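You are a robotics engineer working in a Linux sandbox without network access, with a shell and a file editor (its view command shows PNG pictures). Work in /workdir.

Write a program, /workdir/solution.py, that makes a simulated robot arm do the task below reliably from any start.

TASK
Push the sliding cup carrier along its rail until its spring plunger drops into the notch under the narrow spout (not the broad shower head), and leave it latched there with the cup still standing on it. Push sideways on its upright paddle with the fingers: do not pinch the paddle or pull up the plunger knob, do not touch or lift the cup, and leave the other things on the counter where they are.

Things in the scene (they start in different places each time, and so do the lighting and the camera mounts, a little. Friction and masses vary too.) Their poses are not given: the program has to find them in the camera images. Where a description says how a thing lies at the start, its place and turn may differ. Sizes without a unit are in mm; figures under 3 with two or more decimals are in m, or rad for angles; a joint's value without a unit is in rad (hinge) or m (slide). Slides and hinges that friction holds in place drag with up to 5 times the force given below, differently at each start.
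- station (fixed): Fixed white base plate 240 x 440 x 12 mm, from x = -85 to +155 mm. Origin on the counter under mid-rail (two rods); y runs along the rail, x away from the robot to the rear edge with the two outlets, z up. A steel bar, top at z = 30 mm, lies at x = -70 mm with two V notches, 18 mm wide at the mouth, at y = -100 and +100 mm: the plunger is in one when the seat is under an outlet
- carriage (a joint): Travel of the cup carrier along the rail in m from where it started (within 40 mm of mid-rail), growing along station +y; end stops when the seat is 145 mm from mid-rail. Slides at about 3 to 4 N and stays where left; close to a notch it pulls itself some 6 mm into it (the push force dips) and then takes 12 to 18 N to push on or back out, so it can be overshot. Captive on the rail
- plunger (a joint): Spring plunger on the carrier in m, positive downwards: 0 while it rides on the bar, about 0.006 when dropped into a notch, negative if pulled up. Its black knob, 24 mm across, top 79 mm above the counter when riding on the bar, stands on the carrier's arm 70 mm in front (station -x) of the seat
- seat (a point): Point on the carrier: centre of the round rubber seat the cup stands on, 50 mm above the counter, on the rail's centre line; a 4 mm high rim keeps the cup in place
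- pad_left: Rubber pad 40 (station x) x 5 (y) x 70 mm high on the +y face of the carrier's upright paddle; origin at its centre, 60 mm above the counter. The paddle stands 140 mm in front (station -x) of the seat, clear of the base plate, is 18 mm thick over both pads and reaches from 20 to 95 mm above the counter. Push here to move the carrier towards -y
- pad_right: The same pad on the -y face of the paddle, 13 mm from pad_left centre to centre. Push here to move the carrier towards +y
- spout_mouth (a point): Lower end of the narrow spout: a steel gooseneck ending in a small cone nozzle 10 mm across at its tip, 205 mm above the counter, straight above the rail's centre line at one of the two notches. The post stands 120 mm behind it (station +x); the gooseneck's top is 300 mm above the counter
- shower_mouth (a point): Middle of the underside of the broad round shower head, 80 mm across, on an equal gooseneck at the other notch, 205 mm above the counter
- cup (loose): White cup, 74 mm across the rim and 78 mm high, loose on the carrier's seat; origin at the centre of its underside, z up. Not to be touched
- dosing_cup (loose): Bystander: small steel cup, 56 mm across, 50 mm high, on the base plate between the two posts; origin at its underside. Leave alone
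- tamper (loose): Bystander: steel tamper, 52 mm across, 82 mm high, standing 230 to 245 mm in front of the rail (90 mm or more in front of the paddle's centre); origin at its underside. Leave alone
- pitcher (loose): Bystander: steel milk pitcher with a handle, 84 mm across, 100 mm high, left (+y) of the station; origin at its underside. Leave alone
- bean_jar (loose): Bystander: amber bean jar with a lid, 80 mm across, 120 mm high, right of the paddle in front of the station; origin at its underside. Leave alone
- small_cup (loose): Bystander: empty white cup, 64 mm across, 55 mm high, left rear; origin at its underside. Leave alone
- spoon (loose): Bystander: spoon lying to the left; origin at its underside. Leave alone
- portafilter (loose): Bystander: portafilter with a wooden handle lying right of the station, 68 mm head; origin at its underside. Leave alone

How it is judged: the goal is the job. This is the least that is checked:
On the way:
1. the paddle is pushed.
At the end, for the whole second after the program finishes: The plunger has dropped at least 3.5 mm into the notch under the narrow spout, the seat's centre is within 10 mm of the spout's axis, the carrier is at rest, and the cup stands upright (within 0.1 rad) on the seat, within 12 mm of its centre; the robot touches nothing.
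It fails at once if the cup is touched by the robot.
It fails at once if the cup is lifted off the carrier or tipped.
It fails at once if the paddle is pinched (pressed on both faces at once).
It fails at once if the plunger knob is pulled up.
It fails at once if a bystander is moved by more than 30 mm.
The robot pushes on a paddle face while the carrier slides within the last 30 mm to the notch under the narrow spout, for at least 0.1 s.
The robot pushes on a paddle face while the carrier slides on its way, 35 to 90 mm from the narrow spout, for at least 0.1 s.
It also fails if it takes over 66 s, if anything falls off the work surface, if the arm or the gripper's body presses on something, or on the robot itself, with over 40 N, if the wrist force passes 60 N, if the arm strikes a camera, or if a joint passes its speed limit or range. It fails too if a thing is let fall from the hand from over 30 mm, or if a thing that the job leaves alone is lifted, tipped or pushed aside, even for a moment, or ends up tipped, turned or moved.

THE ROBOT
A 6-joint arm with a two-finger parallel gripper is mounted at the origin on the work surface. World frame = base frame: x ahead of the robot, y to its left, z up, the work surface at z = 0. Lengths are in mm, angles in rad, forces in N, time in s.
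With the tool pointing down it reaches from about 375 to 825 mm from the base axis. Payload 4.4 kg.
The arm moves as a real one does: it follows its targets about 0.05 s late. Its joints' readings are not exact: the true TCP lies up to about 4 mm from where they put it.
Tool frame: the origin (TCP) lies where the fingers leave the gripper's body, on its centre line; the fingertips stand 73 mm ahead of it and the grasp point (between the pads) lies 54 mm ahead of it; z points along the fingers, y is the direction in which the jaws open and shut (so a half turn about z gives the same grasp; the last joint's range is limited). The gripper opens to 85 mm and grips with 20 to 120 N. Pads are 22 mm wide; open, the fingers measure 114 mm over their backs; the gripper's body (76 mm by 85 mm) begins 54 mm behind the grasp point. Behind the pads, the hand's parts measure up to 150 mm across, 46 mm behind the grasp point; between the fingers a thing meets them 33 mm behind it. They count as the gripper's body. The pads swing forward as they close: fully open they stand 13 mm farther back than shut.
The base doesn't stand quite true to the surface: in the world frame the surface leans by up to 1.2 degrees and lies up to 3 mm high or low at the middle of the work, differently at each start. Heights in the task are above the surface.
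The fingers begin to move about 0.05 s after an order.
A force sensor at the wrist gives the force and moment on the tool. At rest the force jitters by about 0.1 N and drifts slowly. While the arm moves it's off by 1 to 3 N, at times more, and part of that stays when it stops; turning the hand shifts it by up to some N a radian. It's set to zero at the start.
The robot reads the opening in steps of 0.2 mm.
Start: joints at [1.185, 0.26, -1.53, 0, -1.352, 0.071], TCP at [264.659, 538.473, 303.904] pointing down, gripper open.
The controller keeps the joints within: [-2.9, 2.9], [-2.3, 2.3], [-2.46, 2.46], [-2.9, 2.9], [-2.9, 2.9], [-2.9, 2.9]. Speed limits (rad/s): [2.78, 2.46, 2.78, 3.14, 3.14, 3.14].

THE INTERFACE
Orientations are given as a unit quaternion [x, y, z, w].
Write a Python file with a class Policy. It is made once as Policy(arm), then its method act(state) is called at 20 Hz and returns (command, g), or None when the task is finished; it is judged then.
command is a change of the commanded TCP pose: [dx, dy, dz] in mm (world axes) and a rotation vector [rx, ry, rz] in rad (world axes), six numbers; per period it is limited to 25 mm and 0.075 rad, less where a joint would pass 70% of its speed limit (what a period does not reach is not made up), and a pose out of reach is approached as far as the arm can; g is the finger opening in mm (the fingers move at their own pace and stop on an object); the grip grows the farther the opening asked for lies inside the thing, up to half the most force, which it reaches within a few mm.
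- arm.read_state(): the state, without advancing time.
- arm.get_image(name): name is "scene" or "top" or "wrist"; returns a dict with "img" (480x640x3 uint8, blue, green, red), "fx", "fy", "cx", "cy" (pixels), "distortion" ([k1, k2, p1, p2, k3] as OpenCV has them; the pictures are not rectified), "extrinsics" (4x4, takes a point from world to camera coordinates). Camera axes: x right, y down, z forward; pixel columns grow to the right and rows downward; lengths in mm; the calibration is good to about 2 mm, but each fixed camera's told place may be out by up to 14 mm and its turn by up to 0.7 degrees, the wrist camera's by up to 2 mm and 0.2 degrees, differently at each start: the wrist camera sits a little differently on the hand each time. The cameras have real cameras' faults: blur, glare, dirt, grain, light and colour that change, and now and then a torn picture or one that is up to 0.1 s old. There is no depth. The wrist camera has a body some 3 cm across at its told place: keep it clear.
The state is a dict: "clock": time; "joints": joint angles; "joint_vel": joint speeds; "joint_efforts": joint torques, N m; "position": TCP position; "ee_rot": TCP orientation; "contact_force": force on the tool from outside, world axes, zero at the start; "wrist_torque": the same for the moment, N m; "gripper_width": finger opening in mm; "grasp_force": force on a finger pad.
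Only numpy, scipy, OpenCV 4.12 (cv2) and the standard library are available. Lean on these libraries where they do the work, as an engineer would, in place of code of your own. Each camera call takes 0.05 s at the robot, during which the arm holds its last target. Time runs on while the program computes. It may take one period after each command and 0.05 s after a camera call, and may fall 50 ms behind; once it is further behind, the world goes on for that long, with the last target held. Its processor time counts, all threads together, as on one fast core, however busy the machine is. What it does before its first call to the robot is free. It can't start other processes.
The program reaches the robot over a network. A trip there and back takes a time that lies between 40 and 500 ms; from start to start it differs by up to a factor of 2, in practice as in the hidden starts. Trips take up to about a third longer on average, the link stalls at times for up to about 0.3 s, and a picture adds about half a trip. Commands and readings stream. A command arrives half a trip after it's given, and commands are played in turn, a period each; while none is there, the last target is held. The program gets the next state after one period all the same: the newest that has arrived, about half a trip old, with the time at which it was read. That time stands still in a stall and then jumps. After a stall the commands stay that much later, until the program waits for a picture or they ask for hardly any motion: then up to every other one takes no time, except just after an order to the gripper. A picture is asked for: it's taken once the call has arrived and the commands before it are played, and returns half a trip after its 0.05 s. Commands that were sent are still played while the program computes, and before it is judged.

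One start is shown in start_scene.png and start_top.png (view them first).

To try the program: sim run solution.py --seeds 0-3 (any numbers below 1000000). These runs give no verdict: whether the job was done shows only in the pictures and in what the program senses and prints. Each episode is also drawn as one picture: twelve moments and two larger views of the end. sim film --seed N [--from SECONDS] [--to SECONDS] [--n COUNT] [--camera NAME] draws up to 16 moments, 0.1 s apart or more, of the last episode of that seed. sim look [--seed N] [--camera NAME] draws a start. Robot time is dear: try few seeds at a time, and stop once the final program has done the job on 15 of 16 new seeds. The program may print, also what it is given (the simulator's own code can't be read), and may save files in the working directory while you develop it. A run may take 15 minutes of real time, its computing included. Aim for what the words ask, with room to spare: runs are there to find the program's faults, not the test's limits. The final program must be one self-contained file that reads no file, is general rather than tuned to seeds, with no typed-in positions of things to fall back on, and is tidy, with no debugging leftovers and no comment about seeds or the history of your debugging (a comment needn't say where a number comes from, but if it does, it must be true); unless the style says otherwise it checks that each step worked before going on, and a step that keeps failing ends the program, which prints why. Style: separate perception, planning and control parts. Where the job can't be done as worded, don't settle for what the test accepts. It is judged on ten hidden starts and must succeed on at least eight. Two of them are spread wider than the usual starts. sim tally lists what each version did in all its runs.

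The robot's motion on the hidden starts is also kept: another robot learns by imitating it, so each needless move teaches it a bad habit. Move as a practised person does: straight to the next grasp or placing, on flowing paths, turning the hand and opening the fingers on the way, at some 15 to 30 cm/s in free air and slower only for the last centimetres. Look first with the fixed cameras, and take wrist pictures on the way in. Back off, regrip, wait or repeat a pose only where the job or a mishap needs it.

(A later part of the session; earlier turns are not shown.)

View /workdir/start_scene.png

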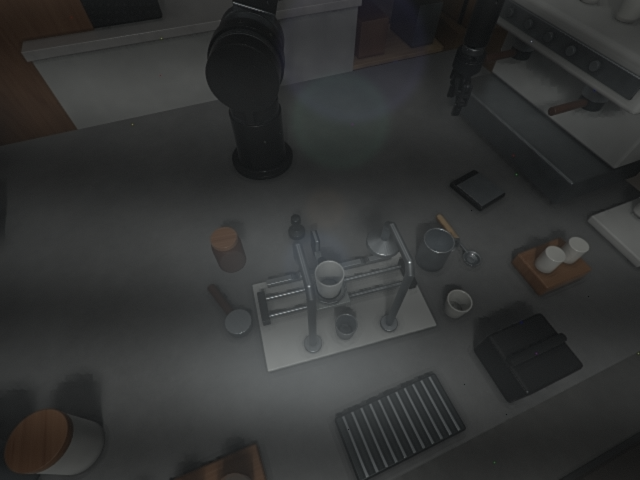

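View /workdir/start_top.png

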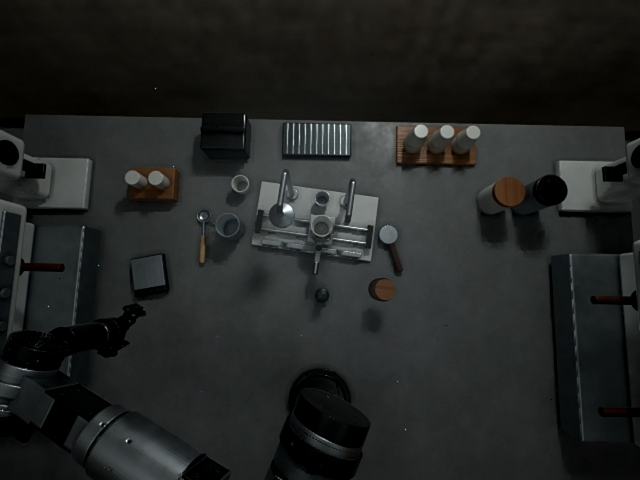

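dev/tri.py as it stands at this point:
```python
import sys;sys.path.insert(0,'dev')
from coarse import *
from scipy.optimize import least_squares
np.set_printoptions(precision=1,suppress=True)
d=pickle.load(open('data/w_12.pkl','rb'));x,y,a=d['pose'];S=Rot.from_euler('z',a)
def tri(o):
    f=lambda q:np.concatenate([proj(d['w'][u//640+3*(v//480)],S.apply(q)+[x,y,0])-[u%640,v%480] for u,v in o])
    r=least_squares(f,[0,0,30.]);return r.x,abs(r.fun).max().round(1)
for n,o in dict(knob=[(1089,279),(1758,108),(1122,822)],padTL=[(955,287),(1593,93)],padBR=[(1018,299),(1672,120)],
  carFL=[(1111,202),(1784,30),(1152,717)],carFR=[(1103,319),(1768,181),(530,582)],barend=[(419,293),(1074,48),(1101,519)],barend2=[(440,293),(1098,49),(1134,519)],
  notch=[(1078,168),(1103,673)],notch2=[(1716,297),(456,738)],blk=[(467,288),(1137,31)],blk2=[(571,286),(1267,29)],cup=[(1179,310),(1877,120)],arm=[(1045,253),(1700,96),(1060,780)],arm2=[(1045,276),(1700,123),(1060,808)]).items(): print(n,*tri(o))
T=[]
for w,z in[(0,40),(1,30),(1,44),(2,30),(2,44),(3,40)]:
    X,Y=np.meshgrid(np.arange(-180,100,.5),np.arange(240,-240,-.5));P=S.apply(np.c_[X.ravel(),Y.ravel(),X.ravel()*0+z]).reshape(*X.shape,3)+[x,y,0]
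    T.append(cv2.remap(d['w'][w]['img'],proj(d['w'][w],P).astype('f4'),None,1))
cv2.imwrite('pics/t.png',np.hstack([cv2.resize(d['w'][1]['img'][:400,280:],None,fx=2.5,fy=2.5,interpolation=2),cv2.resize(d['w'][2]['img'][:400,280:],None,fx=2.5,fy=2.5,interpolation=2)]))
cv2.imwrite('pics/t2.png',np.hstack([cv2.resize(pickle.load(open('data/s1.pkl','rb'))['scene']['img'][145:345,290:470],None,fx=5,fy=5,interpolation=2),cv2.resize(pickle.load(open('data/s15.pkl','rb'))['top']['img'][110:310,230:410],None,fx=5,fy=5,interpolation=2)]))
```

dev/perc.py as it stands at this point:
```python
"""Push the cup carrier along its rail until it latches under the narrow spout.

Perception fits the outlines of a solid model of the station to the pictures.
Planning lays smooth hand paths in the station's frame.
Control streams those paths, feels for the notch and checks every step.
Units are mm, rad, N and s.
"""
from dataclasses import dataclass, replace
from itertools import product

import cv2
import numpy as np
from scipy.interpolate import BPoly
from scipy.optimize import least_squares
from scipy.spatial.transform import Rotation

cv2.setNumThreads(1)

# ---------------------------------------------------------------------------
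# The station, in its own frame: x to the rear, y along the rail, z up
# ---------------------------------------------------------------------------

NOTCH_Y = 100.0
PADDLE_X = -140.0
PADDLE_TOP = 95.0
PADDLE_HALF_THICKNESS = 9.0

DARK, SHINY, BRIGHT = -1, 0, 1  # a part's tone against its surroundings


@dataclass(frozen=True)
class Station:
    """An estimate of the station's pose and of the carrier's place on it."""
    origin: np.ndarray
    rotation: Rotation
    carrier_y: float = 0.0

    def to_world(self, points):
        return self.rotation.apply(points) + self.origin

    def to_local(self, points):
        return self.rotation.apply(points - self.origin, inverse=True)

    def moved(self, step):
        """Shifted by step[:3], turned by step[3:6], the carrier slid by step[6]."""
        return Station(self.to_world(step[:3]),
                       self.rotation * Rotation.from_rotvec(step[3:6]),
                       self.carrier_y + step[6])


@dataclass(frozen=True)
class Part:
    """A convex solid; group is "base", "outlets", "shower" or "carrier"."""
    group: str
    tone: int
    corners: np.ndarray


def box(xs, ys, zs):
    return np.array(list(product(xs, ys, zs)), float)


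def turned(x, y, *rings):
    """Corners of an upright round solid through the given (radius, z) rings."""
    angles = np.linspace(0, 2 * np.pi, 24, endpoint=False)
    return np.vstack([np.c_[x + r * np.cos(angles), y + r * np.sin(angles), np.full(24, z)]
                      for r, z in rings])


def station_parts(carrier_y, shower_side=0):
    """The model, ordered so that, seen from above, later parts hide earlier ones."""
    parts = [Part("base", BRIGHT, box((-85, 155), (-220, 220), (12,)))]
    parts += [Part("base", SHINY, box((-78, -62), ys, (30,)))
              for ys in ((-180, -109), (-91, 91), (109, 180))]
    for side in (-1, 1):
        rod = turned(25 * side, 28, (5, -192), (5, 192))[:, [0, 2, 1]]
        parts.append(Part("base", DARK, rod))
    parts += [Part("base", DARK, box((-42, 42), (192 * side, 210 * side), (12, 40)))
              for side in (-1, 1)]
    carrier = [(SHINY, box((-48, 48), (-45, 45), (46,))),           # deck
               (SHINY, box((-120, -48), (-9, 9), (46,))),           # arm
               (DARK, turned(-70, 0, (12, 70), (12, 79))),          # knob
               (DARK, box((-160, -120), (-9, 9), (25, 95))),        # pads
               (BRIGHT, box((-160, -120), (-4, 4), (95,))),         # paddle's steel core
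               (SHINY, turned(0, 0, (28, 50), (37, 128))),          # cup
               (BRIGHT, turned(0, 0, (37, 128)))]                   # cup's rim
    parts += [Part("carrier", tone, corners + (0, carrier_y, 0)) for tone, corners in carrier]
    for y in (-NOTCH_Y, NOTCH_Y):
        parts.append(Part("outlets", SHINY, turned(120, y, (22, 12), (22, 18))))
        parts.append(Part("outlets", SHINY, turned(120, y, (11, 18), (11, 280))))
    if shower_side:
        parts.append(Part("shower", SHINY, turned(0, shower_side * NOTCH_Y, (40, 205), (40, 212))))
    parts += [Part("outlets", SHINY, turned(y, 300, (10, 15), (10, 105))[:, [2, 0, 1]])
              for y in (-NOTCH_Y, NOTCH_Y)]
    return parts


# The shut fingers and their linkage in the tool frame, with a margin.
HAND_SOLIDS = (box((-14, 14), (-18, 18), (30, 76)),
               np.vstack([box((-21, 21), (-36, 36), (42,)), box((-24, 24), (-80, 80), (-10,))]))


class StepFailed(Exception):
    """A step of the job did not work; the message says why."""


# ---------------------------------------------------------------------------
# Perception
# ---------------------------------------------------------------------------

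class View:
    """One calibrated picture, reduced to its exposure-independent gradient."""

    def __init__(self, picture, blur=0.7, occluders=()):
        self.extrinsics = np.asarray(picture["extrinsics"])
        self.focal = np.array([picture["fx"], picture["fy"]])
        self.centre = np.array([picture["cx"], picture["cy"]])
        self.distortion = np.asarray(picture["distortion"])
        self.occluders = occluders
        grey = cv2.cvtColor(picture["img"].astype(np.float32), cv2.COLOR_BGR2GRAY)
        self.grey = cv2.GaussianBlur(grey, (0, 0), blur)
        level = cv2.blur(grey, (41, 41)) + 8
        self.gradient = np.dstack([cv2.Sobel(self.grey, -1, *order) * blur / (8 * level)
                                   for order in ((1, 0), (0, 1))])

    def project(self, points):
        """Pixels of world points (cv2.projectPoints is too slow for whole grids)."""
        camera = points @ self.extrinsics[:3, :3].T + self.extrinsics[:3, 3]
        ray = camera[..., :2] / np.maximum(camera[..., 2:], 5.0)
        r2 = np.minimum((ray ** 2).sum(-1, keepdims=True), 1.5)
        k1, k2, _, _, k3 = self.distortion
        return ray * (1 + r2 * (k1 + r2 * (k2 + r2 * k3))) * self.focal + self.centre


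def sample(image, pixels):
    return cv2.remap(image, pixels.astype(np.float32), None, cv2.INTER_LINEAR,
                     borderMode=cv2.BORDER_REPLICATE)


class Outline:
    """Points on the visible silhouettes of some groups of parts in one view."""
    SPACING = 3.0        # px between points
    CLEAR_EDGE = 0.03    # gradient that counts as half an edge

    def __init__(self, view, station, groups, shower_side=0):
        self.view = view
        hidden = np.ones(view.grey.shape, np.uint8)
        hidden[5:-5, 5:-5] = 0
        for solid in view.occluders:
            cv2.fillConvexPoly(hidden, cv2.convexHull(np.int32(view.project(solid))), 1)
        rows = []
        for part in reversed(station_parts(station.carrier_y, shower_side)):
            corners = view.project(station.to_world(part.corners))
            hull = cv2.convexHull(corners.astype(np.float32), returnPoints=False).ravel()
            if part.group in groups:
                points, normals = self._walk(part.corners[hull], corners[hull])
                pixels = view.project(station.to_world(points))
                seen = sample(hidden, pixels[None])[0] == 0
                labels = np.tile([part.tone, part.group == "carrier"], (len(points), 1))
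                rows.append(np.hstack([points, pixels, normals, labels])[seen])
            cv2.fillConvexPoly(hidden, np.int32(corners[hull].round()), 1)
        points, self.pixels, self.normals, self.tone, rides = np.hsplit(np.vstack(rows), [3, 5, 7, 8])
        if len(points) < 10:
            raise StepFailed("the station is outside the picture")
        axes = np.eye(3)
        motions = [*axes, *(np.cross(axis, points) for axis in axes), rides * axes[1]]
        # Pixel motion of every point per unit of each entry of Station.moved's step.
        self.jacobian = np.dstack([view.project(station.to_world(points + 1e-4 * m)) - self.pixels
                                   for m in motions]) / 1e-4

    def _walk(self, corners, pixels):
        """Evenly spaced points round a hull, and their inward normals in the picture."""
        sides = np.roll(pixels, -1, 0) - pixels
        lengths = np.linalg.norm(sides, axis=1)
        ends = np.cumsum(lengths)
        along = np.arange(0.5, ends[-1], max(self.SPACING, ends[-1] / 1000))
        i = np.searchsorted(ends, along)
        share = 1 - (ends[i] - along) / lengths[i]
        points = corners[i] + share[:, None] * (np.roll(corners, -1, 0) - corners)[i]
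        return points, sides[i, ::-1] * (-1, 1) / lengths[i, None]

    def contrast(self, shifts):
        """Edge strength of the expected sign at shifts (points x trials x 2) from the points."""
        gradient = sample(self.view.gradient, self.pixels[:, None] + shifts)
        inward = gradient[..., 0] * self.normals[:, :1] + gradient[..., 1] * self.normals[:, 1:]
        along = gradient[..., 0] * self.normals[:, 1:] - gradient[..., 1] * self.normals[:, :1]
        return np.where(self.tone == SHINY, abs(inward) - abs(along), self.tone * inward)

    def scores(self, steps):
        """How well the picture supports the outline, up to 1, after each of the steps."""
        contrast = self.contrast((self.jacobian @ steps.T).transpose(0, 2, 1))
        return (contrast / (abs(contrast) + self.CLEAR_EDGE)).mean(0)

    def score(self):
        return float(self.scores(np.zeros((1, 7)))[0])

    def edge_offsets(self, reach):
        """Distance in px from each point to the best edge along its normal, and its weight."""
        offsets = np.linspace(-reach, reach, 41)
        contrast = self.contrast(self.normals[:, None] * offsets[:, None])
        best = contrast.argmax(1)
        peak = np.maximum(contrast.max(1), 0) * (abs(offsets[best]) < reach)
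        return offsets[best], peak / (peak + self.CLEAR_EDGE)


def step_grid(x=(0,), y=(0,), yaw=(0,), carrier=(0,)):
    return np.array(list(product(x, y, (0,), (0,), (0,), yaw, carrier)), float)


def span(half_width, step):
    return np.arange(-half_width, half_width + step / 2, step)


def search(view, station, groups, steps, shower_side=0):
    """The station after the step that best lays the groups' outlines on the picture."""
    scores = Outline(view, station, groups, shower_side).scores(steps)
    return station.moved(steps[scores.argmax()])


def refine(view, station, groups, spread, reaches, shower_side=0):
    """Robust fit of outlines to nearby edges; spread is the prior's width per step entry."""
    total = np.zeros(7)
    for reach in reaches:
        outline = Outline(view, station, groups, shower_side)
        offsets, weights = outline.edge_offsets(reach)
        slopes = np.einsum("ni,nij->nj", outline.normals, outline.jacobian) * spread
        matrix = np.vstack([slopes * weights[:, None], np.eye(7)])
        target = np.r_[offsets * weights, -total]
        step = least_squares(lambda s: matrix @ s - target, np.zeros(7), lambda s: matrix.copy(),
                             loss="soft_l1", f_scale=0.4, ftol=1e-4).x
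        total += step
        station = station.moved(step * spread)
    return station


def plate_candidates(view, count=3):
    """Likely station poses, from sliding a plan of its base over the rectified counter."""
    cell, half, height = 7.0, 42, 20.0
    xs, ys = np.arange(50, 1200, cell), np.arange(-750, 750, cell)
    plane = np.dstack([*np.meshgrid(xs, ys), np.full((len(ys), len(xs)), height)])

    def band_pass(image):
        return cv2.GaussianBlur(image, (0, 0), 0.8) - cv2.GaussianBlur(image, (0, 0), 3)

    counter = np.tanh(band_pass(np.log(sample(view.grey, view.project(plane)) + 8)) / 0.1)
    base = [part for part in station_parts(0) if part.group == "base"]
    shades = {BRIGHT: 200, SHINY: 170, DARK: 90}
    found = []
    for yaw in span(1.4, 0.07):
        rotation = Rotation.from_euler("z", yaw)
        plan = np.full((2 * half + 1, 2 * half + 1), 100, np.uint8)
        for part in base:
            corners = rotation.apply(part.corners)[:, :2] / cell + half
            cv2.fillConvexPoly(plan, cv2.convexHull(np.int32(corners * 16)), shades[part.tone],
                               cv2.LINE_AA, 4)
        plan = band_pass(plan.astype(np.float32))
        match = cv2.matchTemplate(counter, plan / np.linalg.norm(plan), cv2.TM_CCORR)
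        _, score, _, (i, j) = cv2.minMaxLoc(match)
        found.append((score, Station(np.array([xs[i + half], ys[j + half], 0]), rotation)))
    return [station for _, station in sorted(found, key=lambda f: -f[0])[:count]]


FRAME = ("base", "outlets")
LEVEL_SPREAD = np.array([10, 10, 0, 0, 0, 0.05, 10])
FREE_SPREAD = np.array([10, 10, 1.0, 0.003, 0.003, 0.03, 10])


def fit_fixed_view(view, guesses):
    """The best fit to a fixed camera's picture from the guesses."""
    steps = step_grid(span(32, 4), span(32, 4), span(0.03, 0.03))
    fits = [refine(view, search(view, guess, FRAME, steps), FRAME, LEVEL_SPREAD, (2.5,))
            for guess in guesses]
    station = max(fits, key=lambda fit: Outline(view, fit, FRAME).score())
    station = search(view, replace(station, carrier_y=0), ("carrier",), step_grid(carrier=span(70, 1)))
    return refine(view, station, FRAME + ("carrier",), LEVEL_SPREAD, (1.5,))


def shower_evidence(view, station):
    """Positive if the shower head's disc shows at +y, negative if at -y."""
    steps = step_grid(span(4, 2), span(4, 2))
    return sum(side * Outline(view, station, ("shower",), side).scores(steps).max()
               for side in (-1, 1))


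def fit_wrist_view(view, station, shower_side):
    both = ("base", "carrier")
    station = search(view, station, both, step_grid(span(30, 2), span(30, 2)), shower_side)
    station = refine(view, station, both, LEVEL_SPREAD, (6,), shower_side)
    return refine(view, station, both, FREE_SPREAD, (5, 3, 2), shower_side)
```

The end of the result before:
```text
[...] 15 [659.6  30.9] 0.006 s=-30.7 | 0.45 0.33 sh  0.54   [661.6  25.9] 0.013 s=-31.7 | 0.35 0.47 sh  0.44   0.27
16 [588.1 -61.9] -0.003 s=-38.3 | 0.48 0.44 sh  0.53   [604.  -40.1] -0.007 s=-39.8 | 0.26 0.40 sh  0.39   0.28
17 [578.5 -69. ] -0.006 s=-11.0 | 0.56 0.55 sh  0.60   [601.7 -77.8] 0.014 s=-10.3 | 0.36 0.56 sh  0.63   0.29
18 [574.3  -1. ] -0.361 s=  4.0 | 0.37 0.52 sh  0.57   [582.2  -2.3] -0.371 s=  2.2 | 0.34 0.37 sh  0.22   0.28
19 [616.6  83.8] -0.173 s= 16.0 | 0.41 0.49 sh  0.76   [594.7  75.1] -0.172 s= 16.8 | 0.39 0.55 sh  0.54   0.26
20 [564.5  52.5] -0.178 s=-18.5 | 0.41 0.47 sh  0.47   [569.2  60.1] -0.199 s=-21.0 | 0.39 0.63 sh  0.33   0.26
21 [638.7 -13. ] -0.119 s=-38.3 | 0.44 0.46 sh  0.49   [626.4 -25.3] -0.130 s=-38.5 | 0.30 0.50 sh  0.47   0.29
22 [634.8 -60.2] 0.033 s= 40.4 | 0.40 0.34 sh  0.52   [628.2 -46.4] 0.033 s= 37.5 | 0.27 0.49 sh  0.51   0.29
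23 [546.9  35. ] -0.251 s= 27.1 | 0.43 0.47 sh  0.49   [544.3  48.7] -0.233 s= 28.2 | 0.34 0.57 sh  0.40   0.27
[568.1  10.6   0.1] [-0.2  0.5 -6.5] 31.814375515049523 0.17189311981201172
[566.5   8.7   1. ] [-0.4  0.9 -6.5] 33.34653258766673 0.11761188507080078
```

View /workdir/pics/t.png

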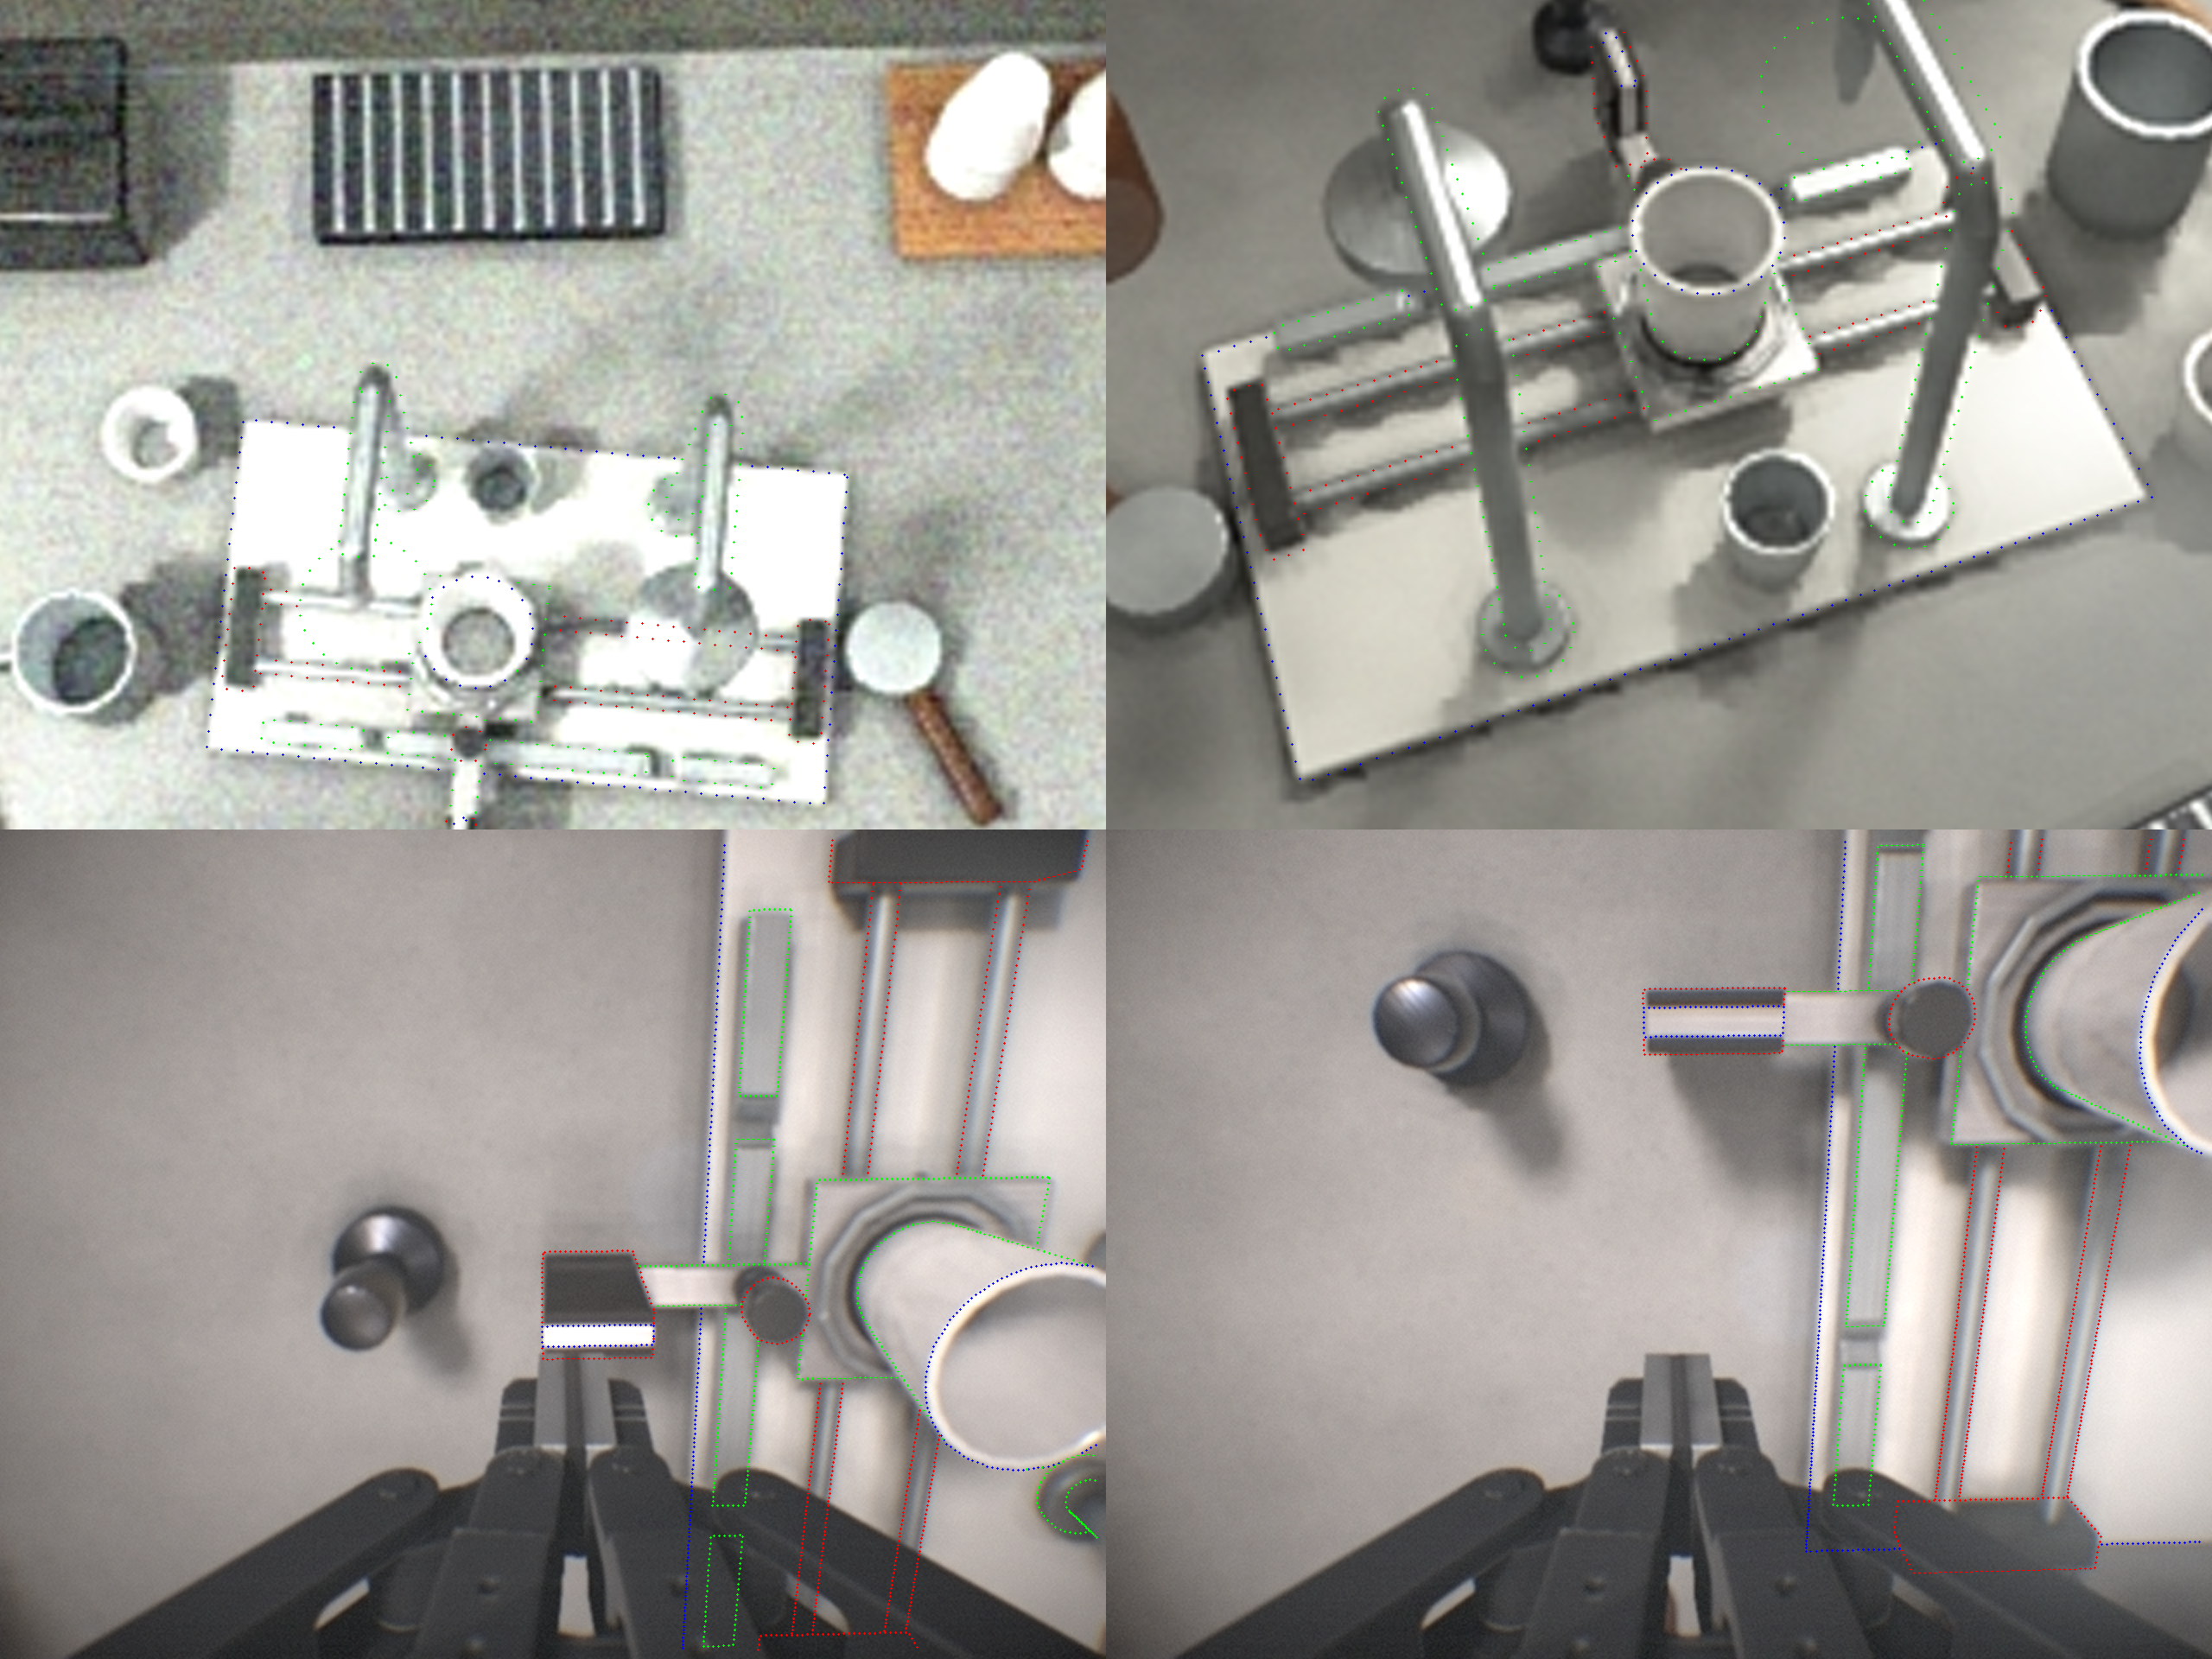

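```bash
cd /workdir; cat > dev/plan.py <<'E'


# ---------------------------------------------------------------------------
# Planning
# ---------------------------------------------------------------------------

PERIOD = 0.05
FINGER_LENGTH = 73.0
FINGER_HALF_WIDTH = 11.0
REACH = PADDLE_HALF_THICKNESS + FINGER_HALF_WIDTH  # hand to paddle, centre to centre, touching
PUSH_Z = PADDLE_TOP - 23 + FINGER_LENGTH           # fingers on the pad, knuckles above it
LOOK_Z = 275.0
STANDOFF = 25.0         # air between fingers and pad while the hand goes down or up
FREE_SPEED = 280.0
TOUCH_SPEED = 35.0
SLIDE_SPEED = 80.0
FEEL_SPEED = 12.0
ACCELERATION = 550.0
FEEL_LENGTH = 20.0      # the last stretch before the notch, covered at FEEL_SPEED


def hand_rotation(station):
    """Fingers down with their flanks facing along the rail: stiff in the pushing
    direction, and the wrist camera stays well clear of the outlets."""
    return station.rotation * Rotation.from_euler("xz", [np.pi, np.pi / 2])


def lane(y, z=PUSH_Z):
    """A point in the upright plane that the paddle travels in."""
    return np.array([PADDLE_X, y, z])


def bezier(*controls):
    return BPoly(np.array(controls, float)[:, None], [0, 1])(np.linspace(0, 1, 120))


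def timed(*legs, end_speed=0.0):
    """One position per period along the (points, speed limit) legs, starting from rest."""
    points = np.vstack([legs[0][0][:1]] + [leg[1:] for leg, _ in legs])
    limits = np.concatenate([[0.0]] + [np.full(len(leg) - 1, speed) for leg, speed in legs])
    limits[-1] = end_speed
    along = np.r_[0, np.cumsum(np.linalg.norm(np.diff(points, axis=0), axis=1))]
    speeds = np.sqrt((limits ** 2 + 2 * ACCELERATION * abs(along - along[:, None])).min(1))
    times = np.r_[0, np.cumsum(2 * np.diff(along) / (speeds[1:] + speeds[:-1]))]
    ticks = np.linspace(0, times[-1], int(times[-1] / PERIOD) + 2)[1:]
    return np.column_stack([np.interp(ticks, times, axis) for axis in points.T])


def look_point(carrier_y, direction):
    """Above and behind the paddle, for a push in the direction (+1 or -1 along the rail)."""
    return lane(carrier_y - direction * (REACH + STANDOFF), LOOK_Z)


def plan_approach(station, position, direction):
    """To the look point, curving into the lane early if the hand starts behind it."""
    start, goal = station.to_local(position), look_point(station.carrier_y, direction)
    via = (start + goal) / 2
    via[0] = min(via[0], PADDLE_X - 0.1 * (start[0] - PADDLE_X))
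    return station.to_world(timed((bezier(start, via, goal), FREE_SPEED)))


def plan_push(station, position, direction, notch_y):
    """Down beside the paddle, on to it, and along the rail until the notch is near."""
    touch = station.carrier_y - direction * REACH
    behind, near, moving = (touch + direction * d for d in (-STANDOFF, -6, 5))
    feel = notch_y - direction * (REACH + FEEL_LENGTH)
    bend = lane(behind, PUSH_Z + 25)
    legs = [(bezier(station.to_local(position), lane(behind, PUSH_Z + 90), bend), FREE_SPEED),
            (bezier(bend, lane(behind), lane(near)), SLIDE_SPEED)]
    if direction * (feel - moving) > 1:
        legs += [(bezier(lane(near), lane(moving)), TOUCH_SPEED),
                 (bezier(lane(moving), lane(feel)), SLIDE_SPEED)]
    return station.to_world(timed(*legs, end_speed=FEEL_SPEED))


def plan_retreat(station, position, direction):
    """Off the pad and up in one curve."""
    start = station.to_local(position)
    behind = start[1] - direction * STANDOFF
    curve = bezier(start, lane(behind, start[2]), lane(behind, start[2] + 10), lane(behind, LOOK_Z))
    return station.to_world(timed((curve, FREE_SPEED)))
E
cat > dev/diag_ctl.py <<'E'
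import pickle,time
class Policy:
    def __init__(s,arm): s.arm=arm;s.g=s.run();s.log=[];s.ph='a'
    def act(s,st):
        s.st=st;r=next(s.g,None);s.log.append((s.ph,st,s.p.copy()));return r
    def go(s,path,R=None):
        t=np.linspace(0,1,len(path)+1);rv=np.zeros(3)
        if R is not None: rv=(R*s.r.inv()).as_rotvec();s.r=R
        for P,k in zip(path,np.diff(3*t*t-2*t**3)):
            d=P-s.p;s.p=P;yield np.r_[d,rv*k],0
    def look(s,st,side,d):
        w=s.arm.get_image('wrist');q=s.arm.read_state();R=Rotation.from_quat(q['ee_rot'])
        f=fit_wrist_view(View(w,1.2,[R.apply(h)+q['position'] for h in HAND_SOLIDS]),st,-side)
        d['w'].append((w,q,vars(st),vars(f)));print(q['clock'],f.origin,f.rotation.as_rotvec(True),f.carrier_y);return f
    def run(s):
        s.p=s.st['position'].copy();s.r=Rotation.from_quat(s.st['ee_rot'])
        d={k:s.arm.get_image(k) for k in('top','scene')};V=[View(p) for p in d.values()];F=[fit_fixed_view(v,plate_candidates(v)) for v in V]
        side=-int(np.sign(sum(map(shower_evidence,V,F))));d['w']=[];d['side']=side
        st=Station((F[0].origin+F[1].origin)/2,Rotation.concatenate([f.rotation for f in F]).mean(),(F[0].carrier_y+F[1].carrier_y)/2);print(side,st.origin,st.carrier_y)
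        yield from s.go(plan_approach(st,s.p,side),hand_rotation(st))
        st=s.look(st,side,d);s.ph='p'
        yield from s.go(plan_push(st,s.p,side,side*100),hand_rotation(st));s.ph='f'
        y=st.to_local(s.p)[1]
        yield from s.go([st.to_world(lane(y+side*.6*k)) for k in range(1,42)]);s.ph='h'
        yield from s.go([s.p]*8);s.ph='r'
        yield from s.go(plan_retreat(st,s.p,side))
        s.look(replace(st,carrier_y=side*100),side,d)
        d['log']=s.log;pickle.dump(d,open('/workdir/data/d_%d.pkl'%(st.origin[0]*100),'wb'))
E
sed -i 's/(192 \* side, 210/(190 * side, 210/; s/(5, -192), (5, 192)/(5, -190), (5, 190)/' dev/perc.py
cat dev/perc.py dev/plan.py dev/diag_ctl.py > dev/diag.py; sim run dev/diag.py --seeds 0-4
python3 -c "import matplotlib" ; cat > dev/pl.py <<'E'
import sys,pickle,glob;sys.path.insert(0,'dev')
from perc import *
T=[]
for f in sorted(glob.glob(sys.argv[1])):
    d=pickle.load(open(f,'rb'));st=Station(**d['w'][0][3]);sd=d['side']
    L=[l for l in d['log'] if l[0] in 'pfh'];y=np.array([sd*st.to_local(l[1]['position'])[1]+20-100 for l in L]);F=np.array([st.rotation.apply(l[1]['contact_force'],inverse=True) for l in L]);F[:,1]*=-sd
    im=np.full((300,1600,3),255,'u1');X=lambda y:np.where(y>-25,1300+y*24,700+(y+25)*5);Y=lambda f:250-f*7
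    for g in [-125,-100,-75,-50]+list(range(-25,11,5)): cv2.line(im,(int(X(g)),0),(int(X(g)),300),(200,200,200));cv2.putText(im,str(g),(int(X(g)),295),0,.5,0)
    for g in range(0,36,5): cv2.line(im,(0,Y(g)),(1600,Y(g)),(200,200,200));cv2.putText(im,str(g),(0,Y(g)),0,.5,0)
    for k,c in enumerate([(0,180,0),(0,0,255),(255,0,0)]):
        P=np.int32(np.c_[X(y),Y(F[:,k])]);cv2.polylines(im,[P],False,c,1,16)
        if k==1:[cv2.circle(im,tuple(p),2,c,-1) for p in P]
    cv2.putText(im,f+' side %d'%sd,(40,20),0,.6,0);T.append(im)
cv2.imwrite('pics/t.png',np.vstack(T))
E
python3 dev/pl.py 'data/d_*'
```

View /workdir/pics/t.png

```text
seed 0: ran (11.5 s, 0.43 s of it while the program computed)
  peaks (forces smoothed over 0.04 s; joint_speed as a share of its limit): {'wrist_N': 18.67, 'joint_speed': 0.26}
  printed:
    1 [ 548.93724131 -150.84281174    0.        ] 30.539069940438935
    3.925 [ 5.50798889e+02 -1.53908738e+02 -4.31495299e-01] [  0.46403462   1.14289901 -28.00134545] 30.315192236497094
    10.0083 [ 5.52493961e+02 -1.51354773e+02 -3.85799332e-01] [  0.50554398   0.93423505 -28.02090699] 100.30821374717173
seed 1: ran (11.61 s, 0.42 s of it while the program computed)
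  peaks (forces smoothed over 0.04 s; joint_speed as a share of its limit): {'wrist_N': 20.3, 'joint_speed': 0.44}
  printed:
    -1 [541.47907245 186.98482977   0.        ] -7.670361127249262
    3.425 [546.62346952 173.87405472   0.77555066] [ 0.23023493  1.00719643 39.00457532] -3.9896655307273043
    10.075 [5.49968819e+02 1.68896579e+02 1.67696459e-01] [ 0.56908311  1.27842073 38.92761111] -97.95791565094932
seed 2: ran (11.51 s, 0.38 s of it while the program computed)
  peaks (forces smoothed over 0.04 s; joint_speed as a share of its limit): {'wrist_N': 20.87, 'joint_speed': 0.25}
  printed:
    1 [ 567.47315524 -107.82044403    0.        ] 17.868665360590235
    3.7417 [ 565.16512871 -116.34177153   -0.96492927] [  0.49131196   0.11352423 -32.88816639] 15.958754371421847
    10.0417 [ 563.60928944 -118.63047606   -0.91595741] [  0.51592779   0.13349617 -32.92094973] 100.5172562456771
seed 3: ran (12.17 s, 0.33 s of it while the program computed)
  peaks (forces smoothed over 0.04 s; joint_speed as a share of its limit): {'wrist_N': 19.28, 'joint_speed': 0.24}
  printed:
    -1 [ 601.06289522 -161.09402529    0.        ] -8.747740067131502
    4.1917 [ 5.99406532e+02 -1.60970704e+02 -8.24456337e-02] [  1.01077721  -0.181047   -16.18631779] -6.020795305177428
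    10.675 [ 5.99555062e+02 -1.59941953e+02  1.85794800e-01] [  0.87248421  -0.64578389 -16.27898201] -103.55782167891029
seed 4: ran (11.53 s, 0.41 s of it while the program computed)
  peaks (forces smoothed over 0.04 s; joint_speed as a share of its limit): {'wrist_N': 17.34, 'joint_speed': 0.23}
  printed:
    -1 [575.93746241 -31.42539823   0.        ] -10.704993629511355
    3.5917 [586.61947075 -38.16183533   1.75883072] [  0.97602456   0.4167409  -20.07442323] -5.362264459278909
    10.0417 [582.89906235 -47.23954665  -1.92754916] [  1.70187889   1.7247483  -19.9146433 ] -94.44204256310177
seed 0 drawn, picture: /workdir/pics/film_31_0.png
seed 1 drawn, picture: /workdir/pics/film_31_1.png
seed 2 drawn, picture: /workdir/pics/film_31_2.png
seed 3 drawn, picture: /workdir/pics/film_31_3.png
seed 4 drawn, picture: /workdir/pics/film_31_4.png
5 run
Traceback (most recent call last):
  File "<string>", line 1, in <module>
    import matplotlib
ModuleNotFoundError: No module named 'matplotlib'
```

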